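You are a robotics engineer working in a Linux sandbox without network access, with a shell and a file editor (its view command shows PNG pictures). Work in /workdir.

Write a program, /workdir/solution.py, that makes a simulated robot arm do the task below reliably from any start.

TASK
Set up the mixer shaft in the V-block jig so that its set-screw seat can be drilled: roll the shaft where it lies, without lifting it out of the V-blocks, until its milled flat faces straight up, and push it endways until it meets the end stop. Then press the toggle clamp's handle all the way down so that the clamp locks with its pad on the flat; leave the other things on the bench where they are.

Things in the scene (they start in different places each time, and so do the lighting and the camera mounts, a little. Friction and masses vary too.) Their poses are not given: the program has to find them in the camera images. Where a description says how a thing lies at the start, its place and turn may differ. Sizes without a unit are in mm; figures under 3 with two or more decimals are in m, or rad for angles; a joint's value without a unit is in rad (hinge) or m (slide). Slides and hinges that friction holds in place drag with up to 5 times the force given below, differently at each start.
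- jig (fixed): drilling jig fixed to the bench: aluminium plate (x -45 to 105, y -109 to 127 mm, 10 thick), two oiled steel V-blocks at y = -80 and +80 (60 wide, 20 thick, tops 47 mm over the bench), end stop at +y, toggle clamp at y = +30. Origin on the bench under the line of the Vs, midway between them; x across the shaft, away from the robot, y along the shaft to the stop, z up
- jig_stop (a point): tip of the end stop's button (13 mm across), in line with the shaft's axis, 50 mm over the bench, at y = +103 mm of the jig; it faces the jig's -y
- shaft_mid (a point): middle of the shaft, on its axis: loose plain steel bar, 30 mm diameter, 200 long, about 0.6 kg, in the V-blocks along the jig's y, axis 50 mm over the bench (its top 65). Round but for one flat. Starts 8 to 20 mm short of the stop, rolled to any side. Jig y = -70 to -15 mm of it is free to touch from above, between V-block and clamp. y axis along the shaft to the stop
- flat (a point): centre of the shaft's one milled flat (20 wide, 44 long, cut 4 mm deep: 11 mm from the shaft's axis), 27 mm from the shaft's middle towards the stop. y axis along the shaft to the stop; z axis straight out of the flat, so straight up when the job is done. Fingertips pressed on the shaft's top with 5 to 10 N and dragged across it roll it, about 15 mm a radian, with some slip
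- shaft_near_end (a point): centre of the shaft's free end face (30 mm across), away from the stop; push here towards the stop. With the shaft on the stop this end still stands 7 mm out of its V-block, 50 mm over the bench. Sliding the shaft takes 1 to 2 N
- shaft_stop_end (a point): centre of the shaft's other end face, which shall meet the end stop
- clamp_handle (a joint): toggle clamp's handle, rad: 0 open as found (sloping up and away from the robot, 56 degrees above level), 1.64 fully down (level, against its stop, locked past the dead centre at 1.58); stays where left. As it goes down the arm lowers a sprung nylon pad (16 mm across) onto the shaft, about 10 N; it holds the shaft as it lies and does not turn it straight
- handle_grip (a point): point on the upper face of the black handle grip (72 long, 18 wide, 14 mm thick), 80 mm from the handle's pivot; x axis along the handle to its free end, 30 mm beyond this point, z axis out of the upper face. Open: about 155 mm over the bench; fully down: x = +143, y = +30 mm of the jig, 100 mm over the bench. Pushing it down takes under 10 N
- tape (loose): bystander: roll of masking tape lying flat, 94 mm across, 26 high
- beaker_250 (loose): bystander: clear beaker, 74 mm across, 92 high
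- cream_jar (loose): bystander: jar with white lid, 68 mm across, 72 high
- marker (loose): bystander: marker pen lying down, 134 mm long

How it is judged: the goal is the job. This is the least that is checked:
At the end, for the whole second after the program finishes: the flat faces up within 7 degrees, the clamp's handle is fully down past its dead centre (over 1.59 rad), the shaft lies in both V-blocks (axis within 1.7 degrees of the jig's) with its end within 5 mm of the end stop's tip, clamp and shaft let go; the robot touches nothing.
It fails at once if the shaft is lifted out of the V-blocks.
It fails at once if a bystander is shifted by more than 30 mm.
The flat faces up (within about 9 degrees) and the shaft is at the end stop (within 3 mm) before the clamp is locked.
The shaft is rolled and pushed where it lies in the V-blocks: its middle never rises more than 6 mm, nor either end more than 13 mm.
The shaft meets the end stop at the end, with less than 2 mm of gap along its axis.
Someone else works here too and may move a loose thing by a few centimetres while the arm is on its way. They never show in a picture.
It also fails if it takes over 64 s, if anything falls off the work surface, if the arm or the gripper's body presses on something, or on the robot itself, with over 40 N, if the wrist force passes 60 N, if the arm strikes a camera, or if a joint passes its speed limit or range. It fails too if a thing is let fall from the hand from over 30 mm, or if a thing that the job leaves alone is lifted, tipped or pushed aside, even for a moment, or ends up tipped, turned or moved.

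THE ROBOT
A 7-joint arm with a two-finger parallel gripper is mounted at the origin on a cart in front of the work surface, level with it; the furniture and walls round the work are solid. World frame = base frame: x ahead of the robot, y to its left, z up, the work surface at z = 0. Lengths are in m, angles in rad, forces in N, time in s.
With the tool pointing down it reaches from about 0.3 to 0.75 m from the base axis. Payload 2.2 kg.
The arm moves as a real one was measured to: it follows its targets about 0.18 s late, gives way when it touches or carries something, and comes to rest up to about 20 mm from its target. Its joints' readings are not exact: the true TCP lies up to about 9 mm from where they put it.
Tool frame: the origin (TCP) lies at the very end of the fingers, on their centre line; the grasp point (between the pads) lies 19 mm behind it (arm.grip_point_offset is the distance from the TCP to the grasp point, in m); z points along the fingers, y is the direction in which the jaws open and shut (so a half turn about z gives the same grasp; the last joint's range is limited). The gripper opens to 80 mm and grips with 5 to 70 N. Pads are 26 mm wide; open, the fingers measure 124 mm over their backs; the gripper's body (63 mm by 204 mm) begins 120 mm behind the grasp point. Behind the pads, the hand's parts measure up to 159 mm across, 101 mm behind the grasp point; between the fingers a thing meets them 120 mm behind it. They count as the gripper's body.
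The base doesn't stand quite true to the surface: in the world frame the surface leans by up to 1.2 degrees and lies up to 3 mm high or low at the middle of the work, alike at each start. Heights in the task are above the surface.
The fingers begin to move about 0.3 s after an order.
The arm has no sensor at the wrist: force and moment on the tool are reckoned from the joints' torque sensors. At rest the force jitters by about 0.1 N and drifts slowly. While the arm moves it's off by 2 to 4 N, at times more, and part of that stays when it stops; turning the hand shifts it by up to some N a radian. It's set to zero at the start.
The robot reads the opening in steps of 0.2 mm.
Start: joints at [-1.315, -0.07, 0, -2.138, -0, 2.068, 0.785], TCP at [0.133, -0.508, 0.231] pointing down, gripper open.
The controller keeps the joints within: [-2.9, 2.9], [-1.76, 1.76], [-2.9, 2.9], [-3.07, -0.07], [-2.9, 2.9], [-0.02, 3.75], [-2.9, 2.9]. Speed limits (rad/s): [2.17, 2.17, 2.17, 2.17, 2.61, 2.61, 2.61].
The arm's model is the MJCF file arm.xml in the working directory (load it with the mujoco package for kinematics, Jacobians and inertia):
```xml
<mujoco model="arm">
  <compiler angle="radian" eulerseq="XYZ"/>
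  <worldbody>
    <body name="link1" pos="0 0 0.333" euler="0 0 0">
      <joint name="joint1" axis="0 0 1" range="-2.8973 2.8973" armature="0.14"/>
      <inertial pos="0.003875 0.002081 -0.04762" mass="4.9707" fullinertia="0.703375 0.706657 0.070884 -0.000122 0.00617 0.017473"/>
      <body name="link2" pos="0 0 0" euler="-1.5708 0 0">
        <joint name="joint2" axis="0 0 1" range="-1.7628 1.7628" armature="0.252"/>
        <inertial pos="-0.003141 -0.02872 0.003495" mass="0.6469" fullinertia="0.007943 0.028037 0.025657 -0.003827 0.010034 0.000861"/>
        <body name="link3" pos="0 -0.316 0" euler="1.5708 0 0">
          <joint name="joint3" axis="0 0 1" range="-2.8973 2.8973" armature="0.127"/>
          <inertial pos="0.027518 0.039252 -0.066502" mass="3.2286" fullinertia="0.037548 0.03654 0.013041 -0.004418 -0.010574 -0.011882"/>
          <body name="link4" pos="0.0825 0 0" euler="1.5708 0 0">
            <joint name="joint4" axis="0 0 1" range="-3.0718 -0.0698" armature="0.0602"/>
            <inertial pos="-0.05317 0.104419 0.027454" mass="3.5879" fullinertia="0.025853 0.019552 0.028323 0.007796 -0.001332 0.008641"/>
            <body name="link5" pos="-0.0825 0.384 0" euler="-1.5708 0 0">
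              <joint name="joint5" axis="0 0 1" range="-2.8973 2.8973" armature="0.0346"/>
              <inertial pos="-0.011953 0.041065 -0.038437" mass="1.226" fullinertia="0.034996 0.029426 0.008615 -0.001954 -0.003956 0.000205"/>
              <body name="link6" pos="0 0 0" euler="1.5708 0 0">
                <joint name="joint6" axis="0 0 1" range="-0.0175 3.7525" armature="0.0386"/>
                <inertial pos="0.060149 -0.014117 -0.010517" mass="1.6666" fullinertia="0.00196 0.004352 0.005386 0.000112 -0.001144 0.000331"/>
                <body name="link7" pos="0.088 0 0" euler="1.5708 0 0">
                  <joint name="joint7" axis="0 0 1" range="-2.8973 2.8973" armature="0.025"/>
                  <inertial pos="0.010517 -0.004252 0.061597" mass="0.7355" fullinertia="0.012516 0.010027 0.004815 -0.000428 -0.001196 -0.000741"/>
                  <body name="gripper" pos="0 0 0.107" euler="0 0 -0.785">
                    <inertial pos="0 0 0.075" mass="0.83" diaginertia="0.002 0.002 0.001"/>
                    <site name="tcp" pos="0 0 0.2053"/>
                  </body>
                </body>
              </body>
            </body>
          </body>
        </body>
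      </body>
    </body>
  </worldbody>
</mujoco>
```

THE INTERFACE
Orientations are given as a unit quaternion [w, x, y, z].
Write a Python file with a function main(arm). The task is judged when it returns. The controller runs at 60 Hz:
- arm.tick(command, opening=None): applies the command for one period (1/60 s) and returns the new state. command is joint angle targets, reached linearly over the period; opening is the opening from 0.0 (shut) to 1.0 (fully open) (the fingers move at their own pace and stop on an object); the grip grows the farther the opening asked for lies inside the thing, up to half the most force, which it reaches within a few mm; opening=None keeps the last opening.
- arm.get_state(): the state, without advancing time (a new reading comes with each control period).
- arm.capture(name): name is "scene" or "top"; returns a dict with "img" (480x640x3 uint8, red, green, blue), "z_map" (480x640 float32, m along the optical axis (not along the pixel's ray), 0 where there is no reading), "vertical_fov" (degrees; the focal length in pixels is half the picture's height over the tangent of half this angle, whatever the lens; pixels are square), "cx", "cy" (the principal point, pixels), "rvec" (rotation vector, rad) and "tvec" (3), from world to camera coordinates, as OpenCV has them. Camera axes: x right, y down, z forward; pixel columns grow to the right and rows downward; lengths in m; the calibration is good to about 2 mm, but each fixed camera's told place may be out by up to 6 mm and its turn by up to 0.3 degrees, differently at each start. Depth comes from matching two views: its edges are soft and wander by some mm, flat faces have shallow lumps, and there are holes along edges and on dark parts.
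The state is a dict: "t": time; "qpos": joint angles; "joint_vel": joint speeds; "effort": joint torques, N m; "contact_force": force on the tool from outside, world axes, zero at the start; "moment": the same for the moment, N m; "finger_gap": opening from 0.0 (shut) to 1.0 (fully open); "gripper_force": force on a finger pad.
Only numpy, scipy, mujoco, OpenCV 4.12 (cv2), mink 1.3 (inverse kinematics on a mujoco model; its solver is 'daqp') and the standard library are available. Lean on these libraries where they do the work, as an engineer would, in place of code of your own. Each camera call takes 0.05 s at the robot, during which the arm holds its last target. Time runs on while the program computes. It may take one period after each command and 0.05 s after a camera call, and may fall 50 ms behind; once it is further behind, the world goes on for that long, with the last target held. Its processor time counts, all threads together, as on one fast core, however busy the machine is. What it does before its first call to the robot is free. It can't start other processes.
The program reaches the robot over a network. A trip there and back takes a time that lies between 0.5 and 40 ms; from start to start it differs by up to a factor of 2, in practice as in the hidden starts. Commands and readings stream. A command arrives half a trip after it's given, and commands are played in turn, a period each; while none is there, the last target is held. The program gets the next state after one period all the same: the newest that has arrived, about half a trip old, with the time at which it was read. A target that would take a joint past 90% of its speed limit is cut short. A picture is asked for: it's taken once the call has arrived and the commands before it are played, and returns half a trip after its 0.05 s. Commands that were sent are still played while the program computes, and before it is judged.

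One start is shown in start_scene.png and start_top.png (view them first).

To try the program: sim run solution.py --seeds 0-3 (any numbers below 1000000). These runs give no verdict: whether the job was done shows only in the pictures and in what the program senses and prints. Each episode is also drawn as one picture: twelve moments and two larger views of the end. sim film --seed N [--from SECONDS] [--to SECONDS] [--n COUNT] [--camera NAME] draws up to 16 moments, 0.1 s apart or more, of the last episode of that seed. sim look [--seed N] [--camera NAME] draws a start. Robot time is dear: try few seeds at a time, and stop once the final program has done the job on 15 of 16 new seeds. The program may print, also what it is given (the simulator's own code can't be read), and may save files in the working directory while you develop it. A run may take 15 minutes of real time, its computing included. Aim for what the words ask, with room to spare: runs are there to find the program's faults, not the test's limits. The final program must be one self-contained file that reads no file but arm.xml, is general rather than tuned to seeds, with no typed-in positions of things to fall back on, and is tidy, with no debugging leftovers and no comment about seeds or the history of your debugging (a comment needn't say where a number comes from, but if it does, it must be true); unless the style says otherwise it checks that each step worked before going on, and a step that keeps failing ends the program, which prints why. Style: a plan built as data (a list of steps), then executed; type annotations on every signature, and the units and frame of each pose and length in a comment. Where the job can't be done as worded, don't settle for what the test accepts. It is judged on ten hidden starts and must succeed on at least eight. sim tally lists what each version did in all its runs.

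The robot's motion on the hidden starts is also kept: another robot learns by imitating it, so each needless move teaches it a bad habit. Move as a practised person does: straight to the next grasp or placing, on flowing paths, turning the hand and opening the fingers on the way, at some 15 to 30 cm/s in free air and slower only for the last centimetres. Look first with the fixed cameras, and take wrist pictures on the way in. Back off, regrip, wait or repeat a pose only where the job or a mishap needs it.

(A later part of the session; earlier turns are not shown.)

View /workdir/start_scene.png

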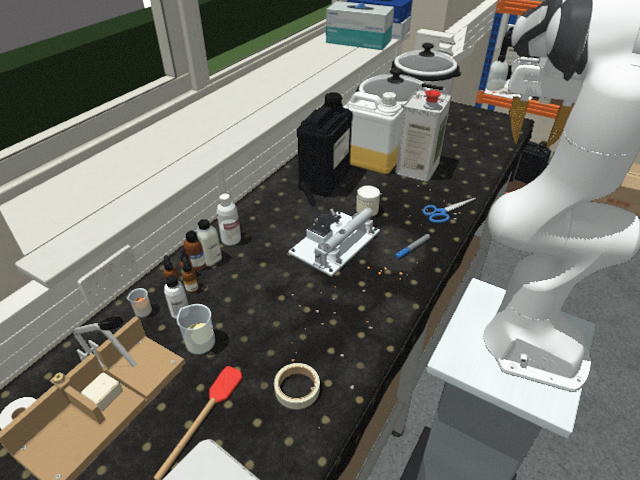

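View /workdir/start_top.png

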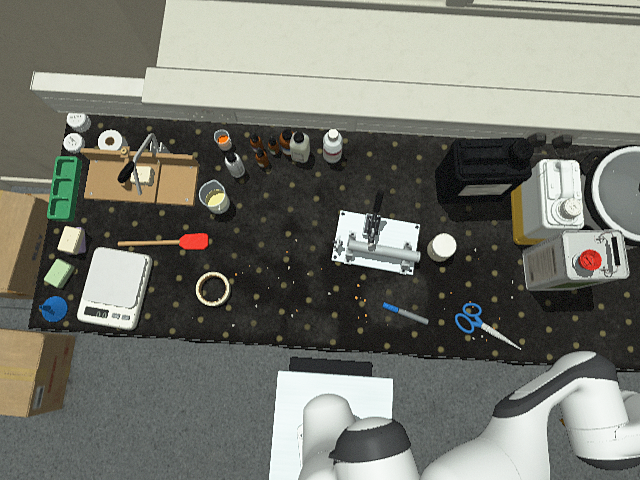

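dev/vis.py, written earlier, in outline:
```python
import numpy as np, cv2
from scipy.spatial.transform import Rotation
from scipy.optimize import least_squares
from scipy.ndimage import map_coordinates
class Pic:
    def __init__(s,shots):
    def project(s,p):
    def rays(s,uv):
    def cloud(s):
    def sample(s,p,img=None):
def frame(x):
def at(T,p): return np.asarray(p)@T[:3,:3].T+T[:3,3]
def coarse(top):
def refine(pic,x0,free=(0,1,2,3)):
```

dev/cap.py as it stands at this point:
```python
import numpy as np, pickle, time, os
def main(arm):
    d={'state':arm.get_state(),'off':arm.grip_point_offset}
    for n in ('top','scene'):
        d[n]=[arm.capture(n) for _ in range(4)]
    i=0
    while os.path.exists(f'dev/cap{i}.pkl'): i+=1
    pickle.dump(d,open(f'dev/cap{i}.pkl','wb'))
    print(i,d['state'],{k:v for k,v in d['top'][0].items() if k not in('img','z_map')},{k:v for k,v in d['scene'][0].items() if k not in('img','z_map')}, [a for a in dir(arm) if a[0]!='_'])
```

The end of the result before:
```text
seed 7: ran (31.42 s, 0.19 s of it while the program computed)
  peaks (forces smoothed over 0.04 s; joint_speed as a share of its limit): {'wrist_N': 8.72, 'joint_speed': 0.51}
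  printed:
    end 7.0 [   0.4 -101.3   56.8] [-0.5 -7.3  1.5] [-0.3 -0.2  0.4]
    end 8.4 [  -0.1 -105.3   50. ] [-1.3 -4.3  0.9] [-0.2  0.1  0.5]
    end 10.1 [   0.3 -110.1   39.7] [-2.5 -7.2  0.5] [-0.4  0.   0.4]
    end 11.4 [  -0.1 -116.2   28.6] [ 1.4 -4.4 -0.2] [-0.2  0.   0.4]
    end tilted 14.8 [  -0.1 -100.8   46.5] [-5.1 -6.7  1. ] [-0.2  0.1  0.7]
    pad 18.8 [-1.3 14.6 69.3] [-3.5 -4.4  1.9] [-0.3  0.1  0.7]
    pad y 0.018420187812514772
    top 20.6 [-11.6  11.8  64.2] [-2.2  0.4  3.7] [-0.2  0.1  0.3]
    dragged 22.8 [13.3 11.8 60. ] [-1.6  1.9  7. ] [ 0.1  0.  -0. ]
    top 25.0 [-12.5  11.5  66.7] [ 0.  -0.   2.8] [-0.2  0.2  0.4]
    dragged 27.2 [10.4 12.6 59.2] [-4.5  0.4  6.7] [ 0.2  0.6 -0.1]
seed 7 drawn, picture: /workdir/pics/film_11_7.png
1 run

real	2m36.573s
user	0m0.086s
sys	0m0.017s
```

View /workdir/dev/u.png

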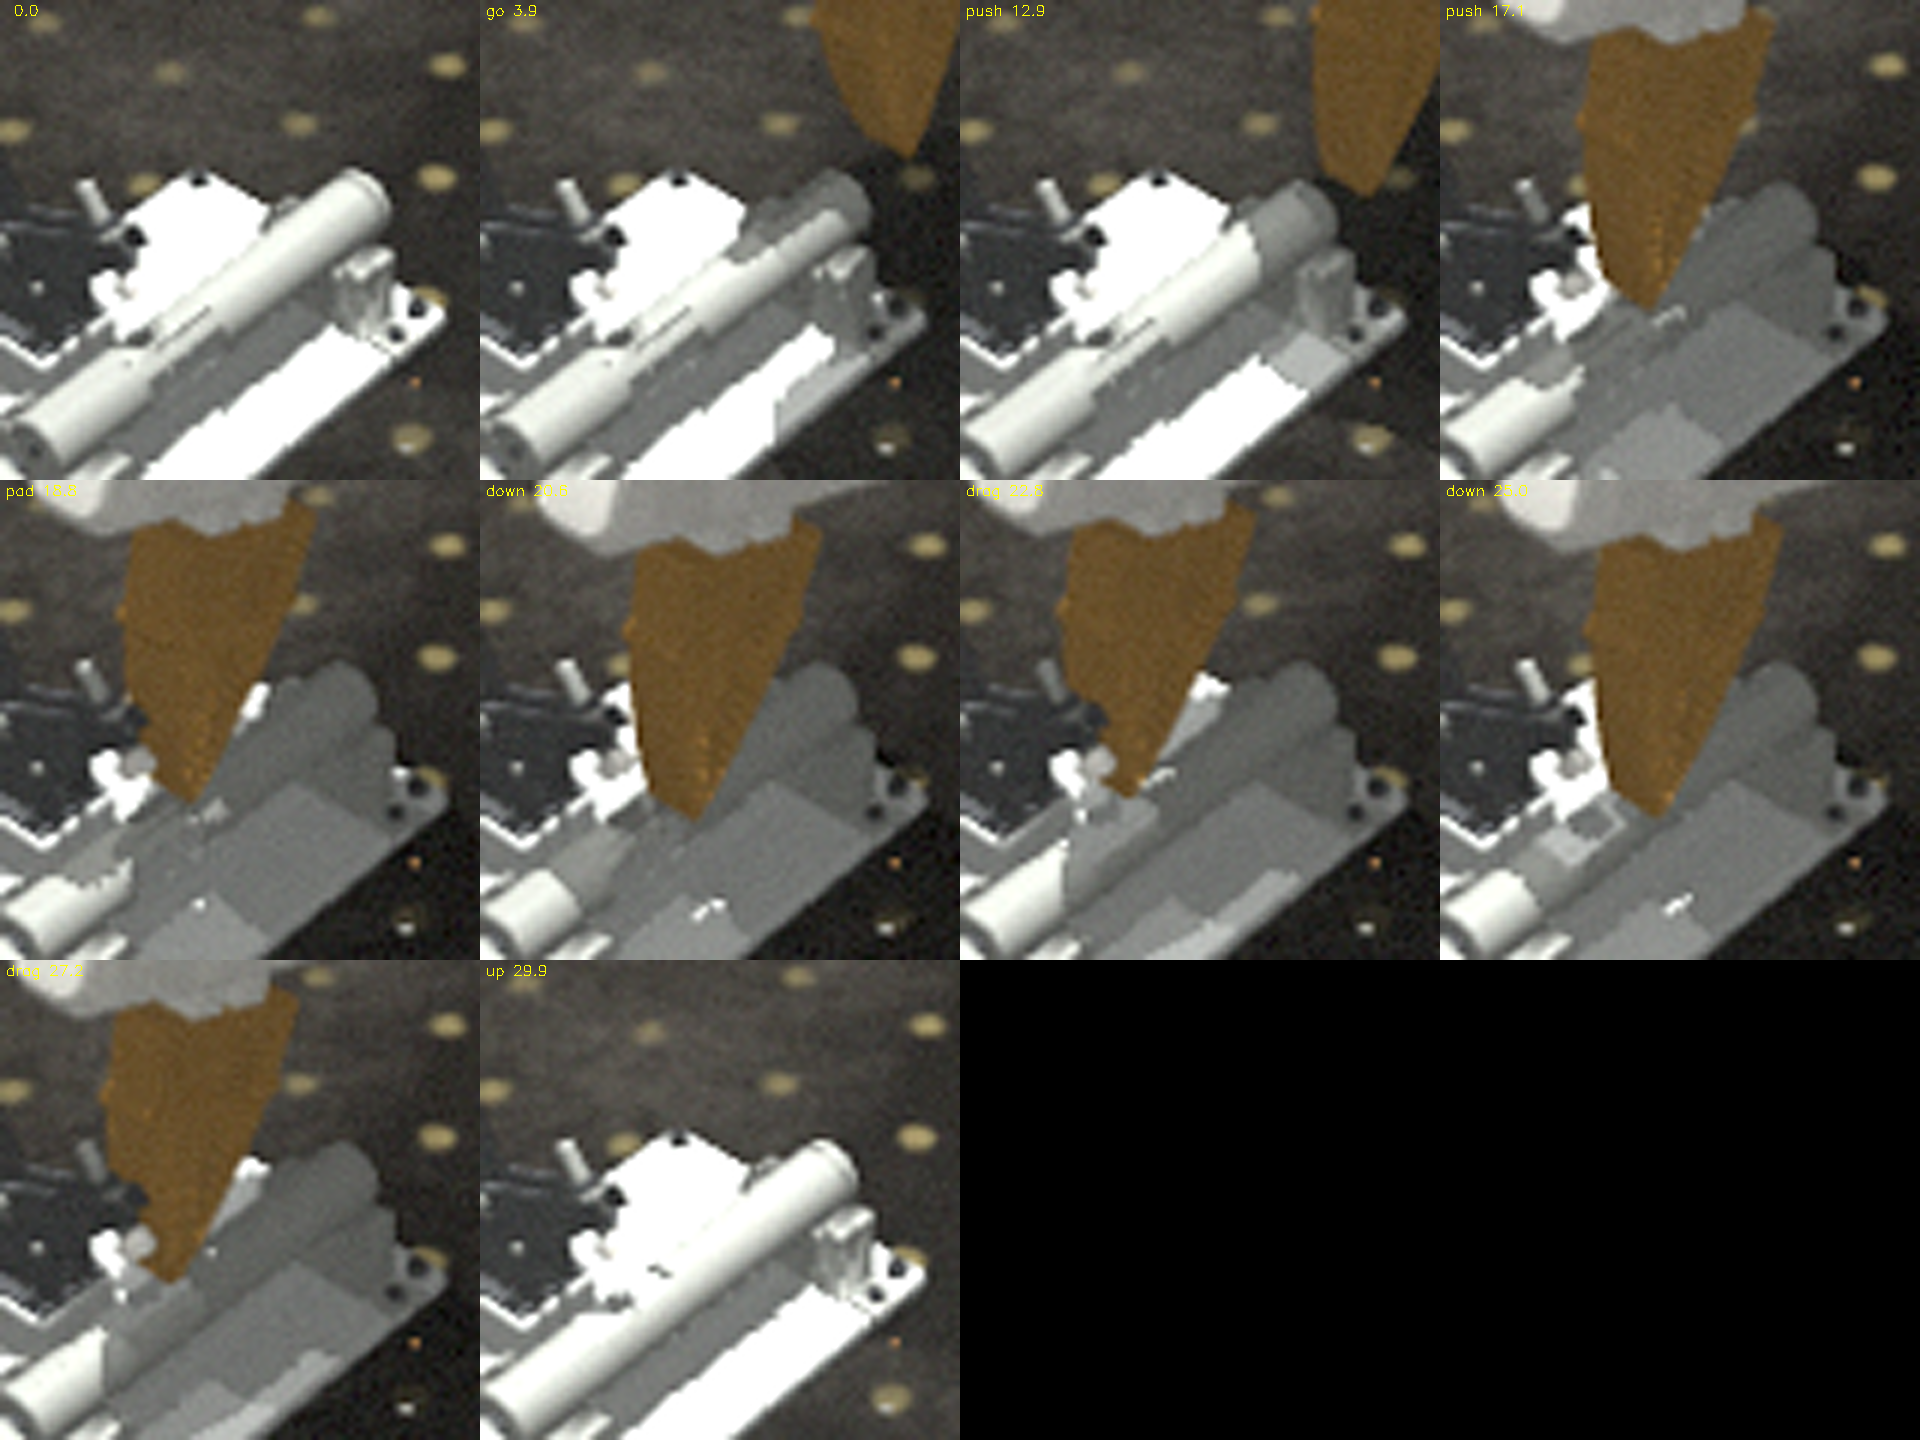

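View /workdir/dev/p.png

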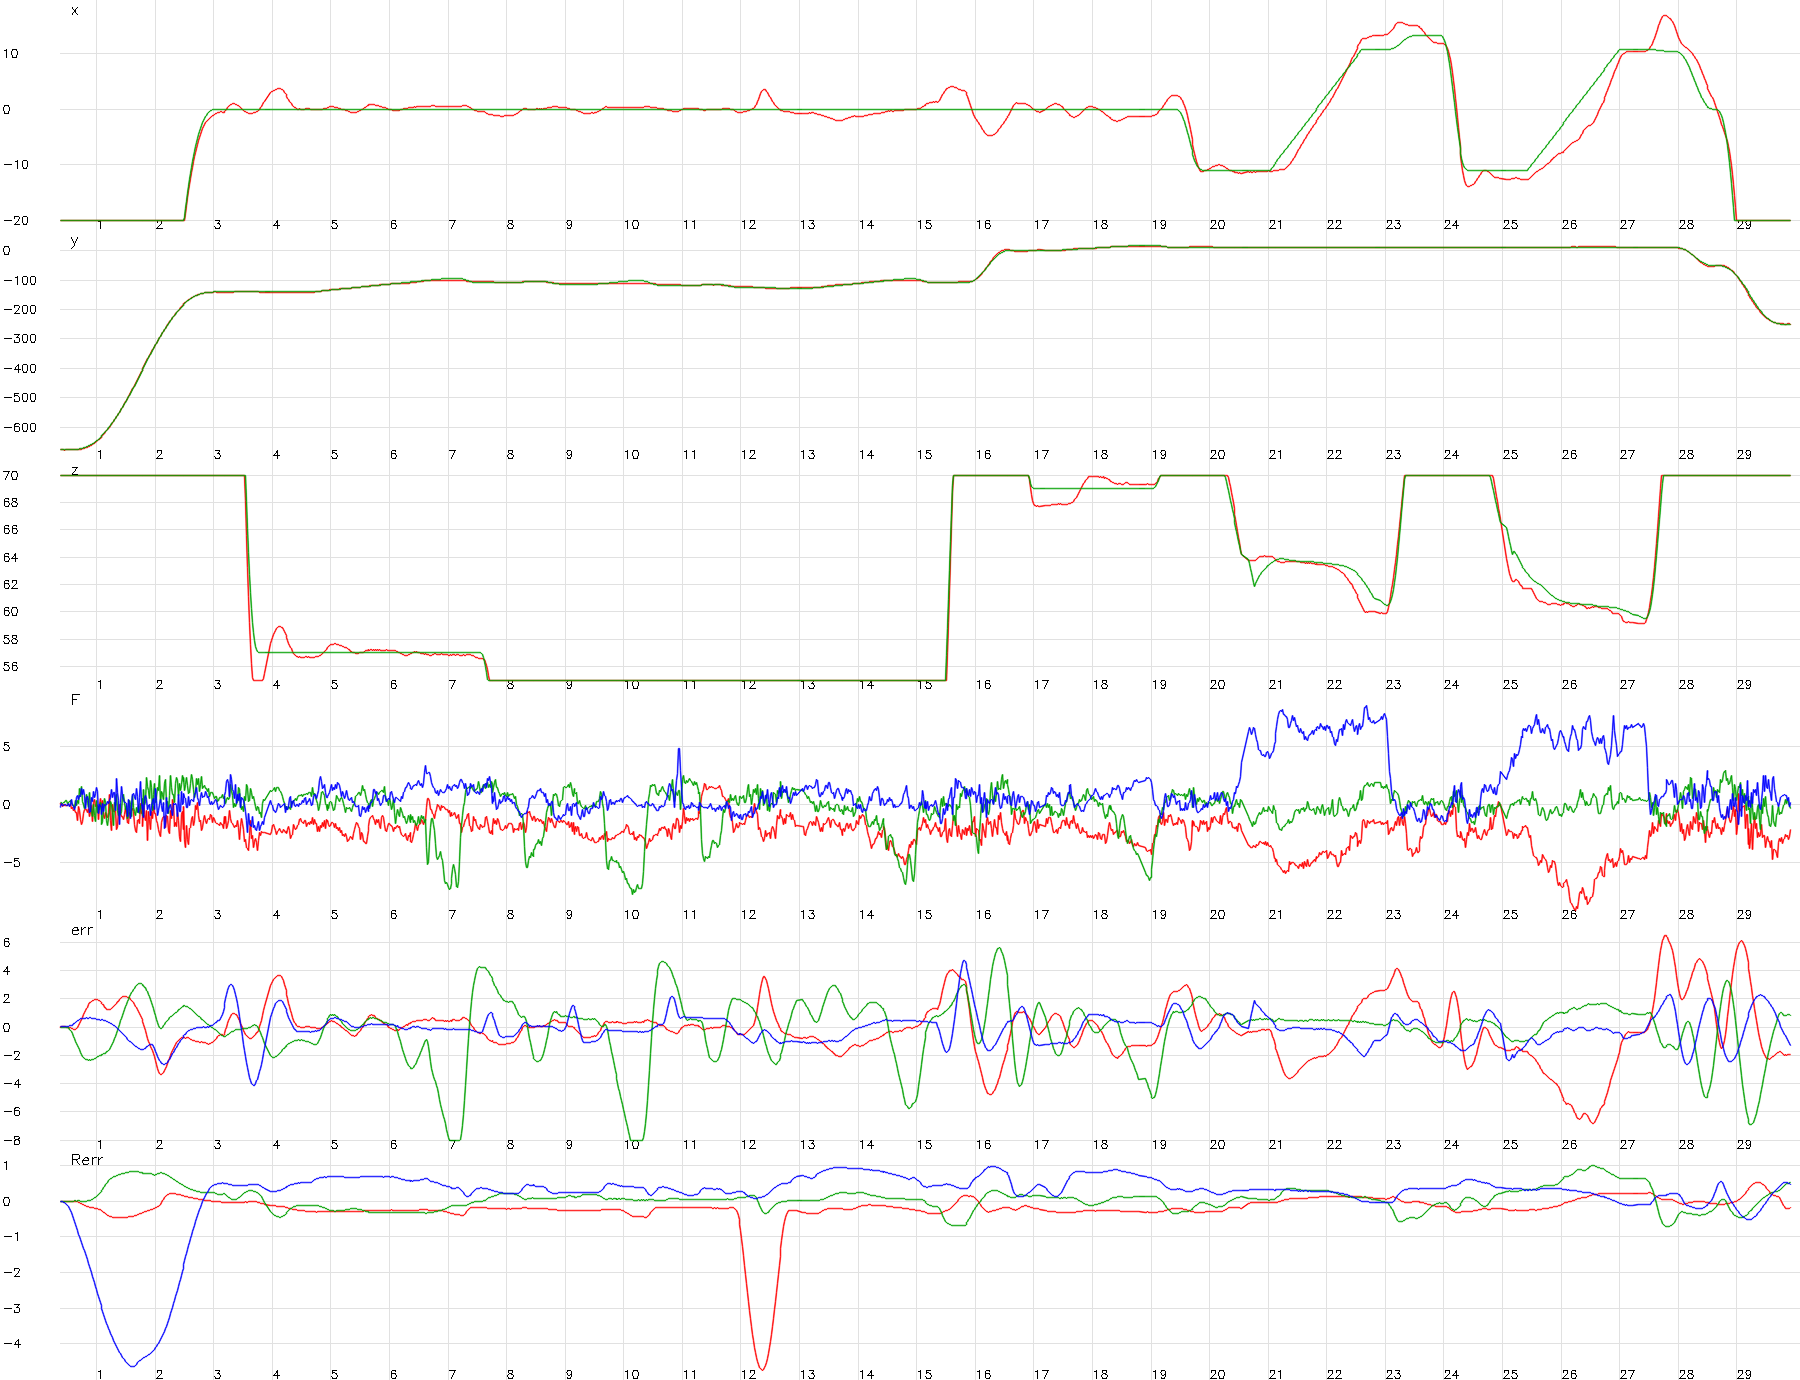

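```bash
cd /workdir; cat > dev/cap.py <<'E'
import numpy as np, pickle
def main(arm):
    d={n:[arm.capture(n) for _ in range(2)] for n in ('top','scene')}
    k=int(abs(d['top'][0]['tvec'][0])*1e6)
    pickle.dump(d,open(f'dev/k{k}.pkl','wb'));print('key',k)
E
sim run dev/cap.py --seeds 9-26 | grep -E "^seed|key" | paste - - | awk '{sub(":","",$2); system("mv dev/k"$NF".pkl dev/cap"$2".pkl")}'
cd dev; mv cap2.pkl a0; mv cap3.pkl a2; mv cap0.pkl a3; mv cap5.pkl a4; mv cap4.pkl a5; for i in 0 2 3 4 5; do mv a$i cap$i.pkl; done; cd ..
cat > dev/v6.py <<'E'
from vis import *
import pickle
np.set_printoptions(precision=3,suppress=True,linewidth=160)
TT=[];X=[]
for i in range(27):
    d=pickle.load(open(f'dev/cap{i}.pkl','rb'));top=Pic(d['top'][:2]);sc=Pic(d['scene'][:2])
    x,s=coarse(top);a=refine(top,x);b=refine(sc,x);X.append((a[0],b[0]))
    print(i,round(s,2),a[0],b[0][:4]-a[0][:4],round(a[1],2),round(b[1],2),a[2],b[2])
    row=[]
    for p,xx in((top,a[0]),(sc,b[0])):
        T=frame(xx);Y=np.arange(.075,-.06,-.00045)[None]
        ph=np.radians(np.linspace(90,-130,130))[:,None]
        W=np.dstack([.015*np.sin(ph)+0*Y,Y+0*ph,.05+.015*np.cos(ph)+0*Y])
        I=p.sample(at(T,W));row.append(np.clip(128+3*(I-np.median(I[:,200:],1)[:,None]),0,255).astype('u1'))
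    im=np.hstack(row);cv2.putText(im,str(i),(250,20),0,.6,255);im[0]=255;im[:,0]=255;im[53,::8]=255;im[106,::16]=255;TT.append(im)
pickle.dump(X,open('dev/X.pkl','wb'))
cv2.imwrite('dev/u.png',np.hstack([np.vstack(TT[i:i+9]) for i in(0,9,18)]))
E
python dev/v6.py
```

View /workdir/dev/u.png

```text
0 0.88 [ 0.544  0.068  0.    -0.294  0.    -0.007] [-0.005 -0.007 -0.01  -0.001] 0.16 0.11 152 114
1 0.9 [ 0.4    0.169 -0.005  0.269  0.003 -0.004] [ 0.009 -0.008 -0.003 -0.   ] 0.2 0.11 147 115
2 0.86 [ 0.568  0.064  0.    -0.246  0.002 -0.011] [-0.002  0.    -0.013  0.002] 0.12 0.12 148 112
3 0.89 [ 0.516 -0.017 -0.003  0.051 -0.005 -0.008] [ 0.008 -0.003 -0.004 -0.003] 0.17 0.09 142 108
4 0.88 [ 0.484 -0.003 -0.008 -0.257  0.    -0.005] [ 0.01  -0.01   0.001  0.009] 0.17 0.09 138 107
5 0.86 [ 0.566 -0.011 -0.01  -0.132 -0.001 -0.008] [ 0.015 -0.013 -0.002  0.003] 0.16 0.12 143 103
6 0.86 [ 0.484  0.054 -0.001 -0.071 -0.003 -0.008] [ 0.01  -0.003 -0.005 -0.002] 0.16 0.08 144 109
7 0.88 [ 0.509  0.124 -0.002 -0.163  0.002 -0.013] [ 0.003 -0.011 -0.016 -0.002] 0.18 0.17 147 104
8 0.9 [ 0.51   0.124 -0.001  0.172  0.    -0.009] [ 0.009 -0.002 -0.     0.001] 0.16 0.1 142 118
9 0.88 [ 0.554  0.022 -0.004  0.162 -0.002 -0.009] [-0.005 -0.007 -0.006 -0.   ] 0.15 0.1 144 111
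10 0.9 [ 0.467  0.105 -0.004 -0.212  0.004 -0.006] [ 0.002 -0.003  0.    -0.002] 0.18 0.09 142 116
11 0.87 [ 0.55  -0.03  -0.004 -0.282 -0.001 -0.005] [ 0.005 -0.001  0.002  0.001] 0.09 0.1 145 113
12 0.87 [ 0.545  0.063 -0.003 -0.197  0.003 -0.012] [ 0.004 -0.012 -0.002  0.004] 0.14 0.12 143 112
13 0.87 [ 0.536  0.171  0.004 -0.145 -0.    -0.011] [-0.003 -0.005 -0.007  0.002] 0.11 0.11 145 110
14 0.88 [ 0.402  0.146 -0.001  0.22  -0.001 -0.004] [ 0.007 -0.006 -0.007 -0.003] 0.24 0.12 153 119
15 0.88 [ 0.446  0.186  0.001 -0.272  0.002 -0.006] [ 0.003 -0.01  -0.013 -0.006] 0.14 0.14 143 117
16 0.88 [ 0.57  -0.04  -0.004 -0.092 -0.005 -0.01 ] [ 0.014 -0.006 -0.018 -0.008] 0.15 0.15 136 102
17 0.85 [ 0.603 -0.028 -0.009 -0.081  0.001 -0.007] [ 0.013 -0.004  0.004  0.005] 0.12 0.1 144 110
18 0.88 [ 0.515  0.112 -0.002 -0.251  0.003 -0.007] [ 0.004 -0.013 -0.01  -0.002] 0.12 0.09 152 113
19 0.88 [ 0.527  0.146 -0.002 -0.262  0.001 -0.01 ] [-0.003 -0.008 -0.003  0.002] 0.13 0.17 142 116
20 0.9 [ 0.578 -0.052  0.003  0.014 -0.004 -0.007] [ 0.001 -0.001 -0.001 -0.007] 0.15 0.1 139 108
21 0.88 [ 0.504  0.008 -0.001 -0.247  0.003 -0.009] [ 0.004 -0.016 -0.008 -0.002] 0.13 0.12 150 112
22 0.89 [ 0.556  0.025 -0.001  0.09   0.001 -0.01 ] [ 0.002 -0.008 -0.017 -0.002] 0.19 0.11 151 105
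23 0.86 [ 0.538  0.142  0.005 -0.237 -0.001 -0.009] [ 0.002 -0.    -0.013  0.003] 0.1 0.13 152 107
24 0.92 [ 0.467  0.153 -0.004  0.008  0.003 -0.005] [ 0.008 -0.009 -0.002 -0.001] 0.22 0.17 152 112
25 0.85 [ 0.52   0.021 -0.008 -0.074 -0.003 -0.006] [-0.001 -0.008 -0.001 -0.011] 0.09 0.08 143 109
26 0.88 [ 0.429  0.012 -0.005  0.124  0.001 -0.007] [ 0.009 -0.001 -0.007  0.006] 0.2 0.08 137 112
```

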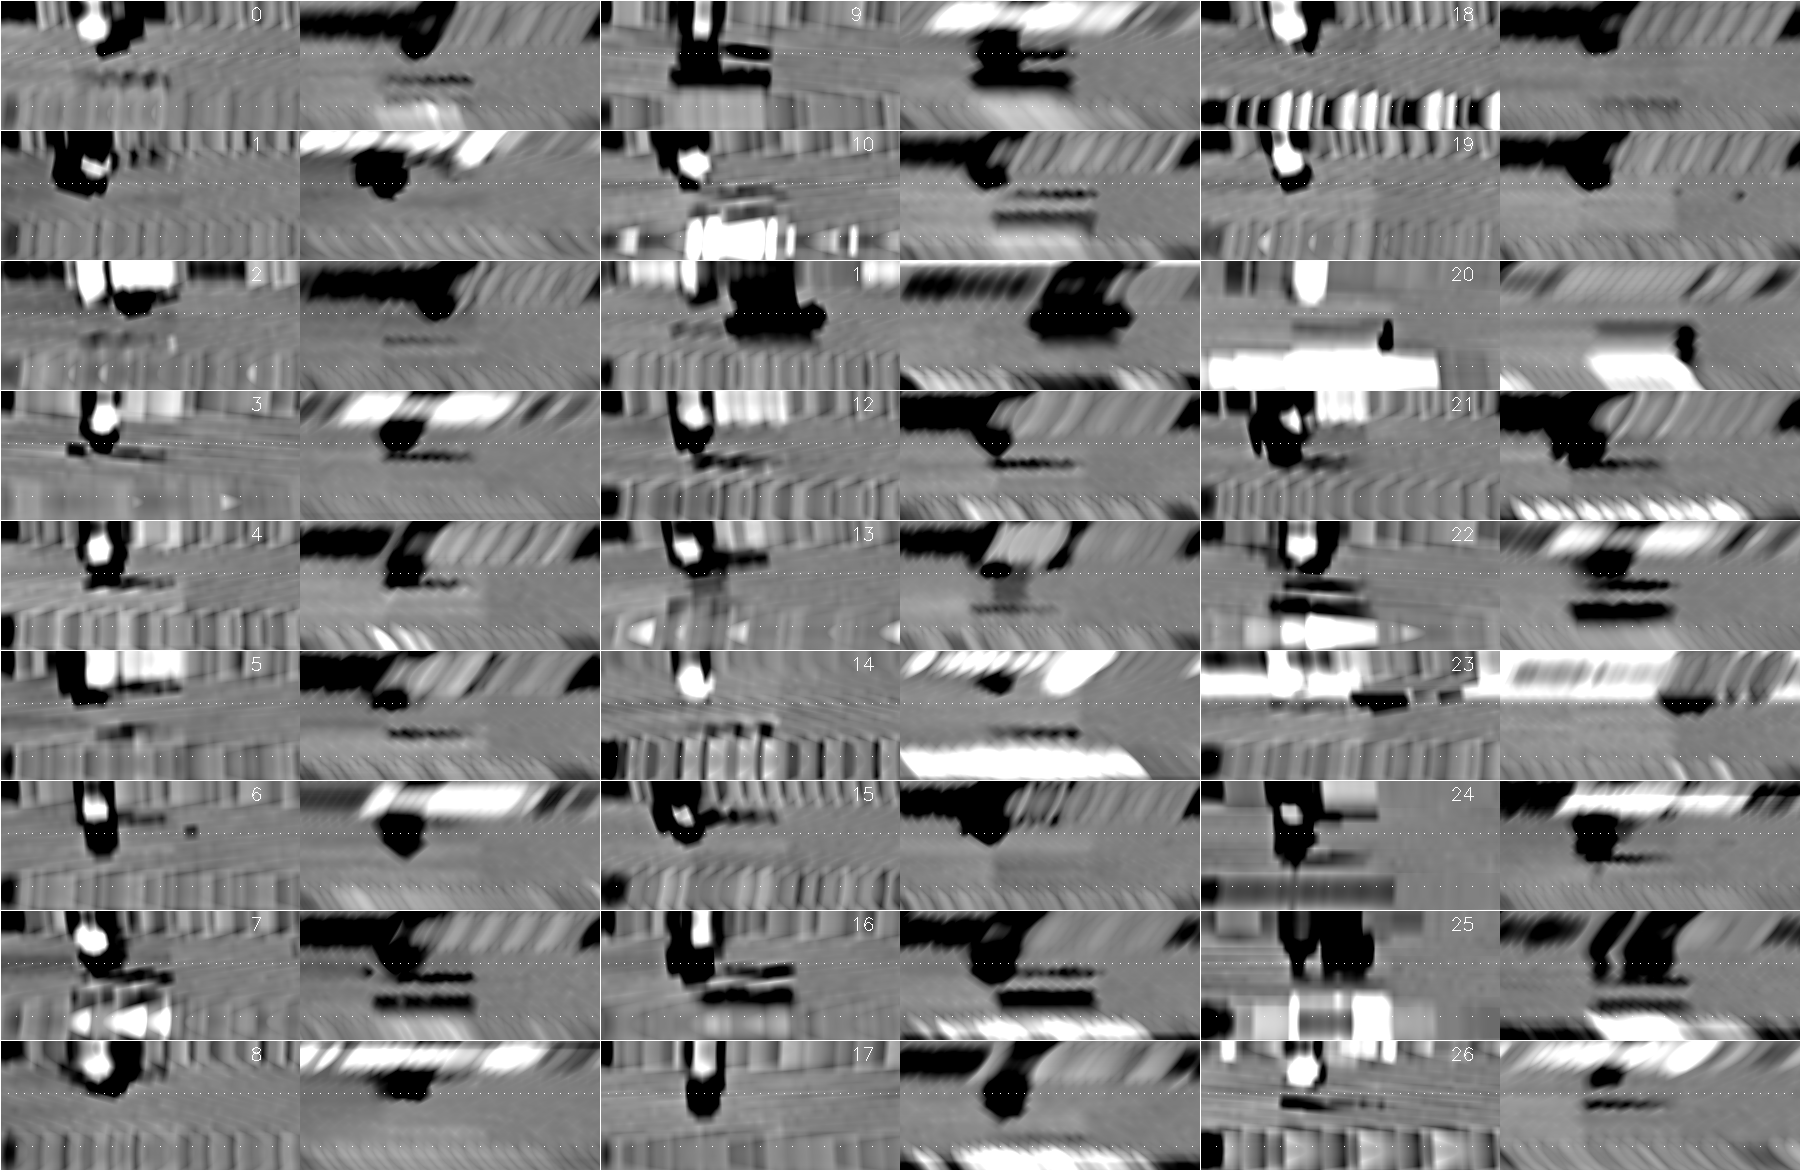

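```bash
cd /workdir; cat > dev/v7.py <<'E'
from vis import *
import pickle
np.set_printoptions(precision=3,suppress=True,linewidth=160)
X=pickle.load(open('dev/X.pkl','rb'))
for i in range(27):
    d=pickle.load(open(f'dev/cap{i}.pkl','rb'));top=Pic(d['top'][:1]);sc=Pic(d['scene'][:2]);T=frame(X[i][0])
    Q=(top.cloud()[top.z>0]-T[:3,3])@T[:3,:3]
    k=(abs(Q[:,0])<.03)&(Q[:,2]>.04)&(Q[:,1]<-.128)&(Q[:,1]>-.4);jar=Q[k,1].max() if k.any() else np.nan
    k=(abs(Q[:,0])<.05)&(Q[:,2]>.12)&(Q[:,1]<-.128);can=Q[k,1].max() if k.any() else np.nan
    k=(abs(Q[:,1]-.03)<.11)&(Q[:,2]>.2)&(Q[:,0]>.1);sill=np.percentile(Q[k,0],.5)
    k=(abs(Q[:,1]-.03)<.035)&(Q[:,2]>.085)&(Q[:,0]>.16);bot=Q[k,0].min()
    y=np.arange(-.135,-.09,.0005);I=top.sample(at(T,np.stack(np.broadcast_arrays(np.linspace(-.006,.002,4)[:,None],y,.063),-1))).mean(0)
    Ts=frame(X[i][1]);ph=np.radians(np.arange(-110,-49,3))[:,None]
    def un(Y): return sc.sample(at(Ts,np.stack(np.broadcast_arrays(.015*np.sin(ph),Y,.05+.015*np.cos(ph)),-1)))
    a=un(np.linspace(.002,.03,15));b=un(np.linspace(-.04,-.02,11));c=un(np.linspace(.05,.06,6))
    a,b,c=[np.median(v,1) for v in(a,b,c)];e=np.minimum(abs(a-b),abs(a-c))
    print(i,np.array([jar,can,sill,bot]),'end',y[np.argmax(I>.5*(I[:6].mean()+I.max()))].round(4),round(float(np.percentile(e,65)),1),e.astype(int))
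E
python dev/v7.py
cat > dev/v8.py <<'E'
from vis import *
import pickle
np.set_printoptions(precision=1,suppress=True,linewidth=160)
d=pickle.load(open('dev/e2.pkl','rb'));T=d['T'];e=pickle.load(open('dev/e1.pkl','rb'))
S=[(Pic([p['scene']]),at(T,p['tcp']),T[:3,:3]@p['R']) for p in [d['pics'][k] for k in(1,2,3,5,7)]]+[(Pic([p['scene']]),p['tcp'],p['R']) for p in [e['pics'][k] for k in (1,2,6)]]
def hull(s,p,R,v):
    w0,t0,w1,t1=v[:4];P=np.array([[a*w,b*t,-h] for a in(-1,1) for b in(-1,1) for w,t,h in((w0,t0,0),(w1,t1,40))])*1e-3
    return s.project(p+P@R.T+v[4:7]*1e-3)
def res(v,draw=False):
    r=[];A=[]
    for s,p,R in S:
        uv=hull(s,p,R,v);c=s.project(p).astype(int);m=np.zeros((800,800),'u1');H=cv2.convexHull((((uv-c+20)+.5)*20-.5).round().astype('i4'));cv2.fillConvexPoly(m,H,255)
        m=cv2.resize(m,(40,40),interpolation=cv2.INTER_AREA)/255;im=s.rgb[c[1]-20:c[1]+20,c[0]-20:c[0]+20];o=np.clip((im[...,0]-im[...,2]-8)/50,0,1)
        r.append((m-o)[12:28,8:32].ravel())
        if draw:
            a=cv2.resize((im[...,::-1]*1.5).clip(0,255).astype('u1'),(800,800),interpolation=0);cv2.polylines(a,[H],True,(0,255,0),2);A.append(cv2.resize(a,(400,400)))
    if draw:cv2.imwrite('dev/u.png',np.vstack([np.hstack(A[:4]),np.hstack(A[4:])]))
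    return np.r_[np.concatenate(r),v[4:]*.01,(v[1]-1.5)*2]
def jac(v): return np.array([(res(v+.5*e)-res(v-.5*e)) for e in np.eye(7)]).T
r=least_squares(res,np.array([10,1.5,13,20,0,0,0.]),jac);print(r.x,r.cost);res(r.x,True)
E
python dev/v8.py
```

View /workdir/dev/u.png

```text
0 [  nan   nan 0.237 0.212] end -0.1065 12.3 [19 20 20 20 18 14 12  8  3  1  1  0  2  0  1  1  1  0  6 12 20]
1 [   nan -0.66   0.399  0.328] end -0.1115 2.5 [0 0 2 2 2 2 3 2 2 3 2 2 2 2 1 1 1 1 1 1 1]
2 [   nan -0.59   0.219  0.16 ] end -0.108 3.0 [ 3  1  2  2  2  2  2  3  3  3  4  2  0  0  1  2  2  0  2  6 10]
3 [-0.207 -0.479  0.287  0.249] end -0.112 0.9 [0 1 0 1 1 0 0 0 0 0 0 0 0 0 0 0 1 0 0 0 0]
4 [  nan   nan 0.297 0.305] end -0.1115 3.2 [3 3 3 2 3 2 3 2 2 2 3 3 2 2 2 2 3 3 3 3 1]
5 [-0.262 -0.477  0.225  0.21 ] end -0.112 3.4 [ 2  0  2  0  0  1  1  1  0  0  1  3  4  3  0  3  1  9 20 24 20]
6 [-0.298 -0.571  0.315  0.28 ] end -0.1085 3.3 [3 3 5 4 4 3 3 3 1 0 1 1 1 0 0 0 0 0 0 0 0]
7 [   nan -0.643  0.281  0.245] end -0.108 21.3 [18 17 15 14 11  9  3  0  6 12 18 26 32 38 43 44 40 33 21 10  2]
8 [   nan -0.612  0.286  0.258] end -0.112 3.3 [1 0 1 0 0 0 0 0 0 0 0 1 3 4 5 6 6 5 4 3 2]
9 [-0.295 -0.402  0.251  0.219] end -0.1065 20.8 [18 18 20 22 21 21 19 18 16 13  9  5  1  1  4 11 18 25 34 42 49]
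10 [  nan   nan 0.321 0.299] end -0.1145 16.3 [15 15 16 16 16 16 13  9  5  0  5  2  2  8 13 18 23 25 25 20 11]
11 [-0.274 -0.492  0.222  0.233] end -0.1055 1.6 [30 21 17 10  3  1  1  0  0  0  0  0  1  2  1  0  1  1  0  1  2]
12 [-0.318 -0.581  0.247  0.215] end -0.114 2.4 [2 0 1 0 0 0 1 1 2 2 2 3 2 2 1 1 2 0 2 2 2]
13 [   nan -0.689  0.258  0.227] end -0.11 3.3 [4 3 1 2 1 1 1 1 2 2 2 3 2 0 4 7 8 5 3 1 0]
14 [   nan -0.644  0.393  0.36 ] end -0.1095 19.7 [20 21 19 19 19 19 19 20 18 18 17 16 16 12 11  6  0  7 14 21 24]
15 [   nan -0.602  0.337  0.311] end -0.114 3.3 [1 2 2 1 2 2 3 3 3 3 2 1 1 1 2 3 3 3 3 3 3]
16 [-0.229 -0.452  0.221  0.221] end -0.117 39.7 [17 18 17 15 13 12  9  4  1  8 15 23 31 39 48 56 62 64 62 54 41]
17 [   nan -0.452  0.185  0.162] end -0.112 7.0 [46 48 38 38 27 21 11  5  0  3  6  7  5  2  0  0  1  2  2  2  1]
18 [  nan   nan 0.273 0.256] end -0.109 6.1 [ 3  3  3  5  6  7  9 10 10 10  9  6  3  1  0  0  0  0  1  1  1]
19 [  nan   nan 0.261 0.228] end -0.11 1.4 [0 0 0 1 1 0 0 0 1 1 2 2 0 0 1 0 0 1 2 2 1]
20 [-0.224 -0.437  0.22   0.216] end -0.1155 49.3 [35 40 44 49 53 58 60 60 59 54 49 42 36 29 24 19 14 11  8  5  2]
21 [  nan   nan 0.287 0.296] end -0.105 1.5 [1 0 0 0 0 0 0 0 0 0 0 0 0 1 2 3 3 2 2 4 6]
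22 [   nan -0.511  0.241  0.205] end -0.1045 36.6 [ 5  4  3  3  1  1  0  5 12 19 27 36 44 51 56 60 61 56 44 32 17]
23 [   nan -0.675  0.248  0.217] end -0.109 1.0 [1 0 1 0 0 0 0 0 0 0 0 0 0 0 1 1 2 2 2 2 2]
24 [   nan -0.659  0.329  0.285] end -0.109 1.2 [ 2  2  1  0  0  1  1  1  1  0  0  0  0  1  1  1  1  0  1  4 13]
25 [-0.246 -0.536  0.273  0.235] end -0.1145 32.3 [35 37 40 45 45 35 33 21  9  3 17 24 30 32 29 23 16  8  0  3  4]
26 [-0.287 -0.521  0.366  0.33 ] end -0.11 2.1 [0 2 1 1 2 1 0 0 2 3 4 1 0 1 1 2 2 2 1 0 0]
[12.9  1.5 15.  20.4 -2.5  1.7 -6.8] 24.02118816963128
```

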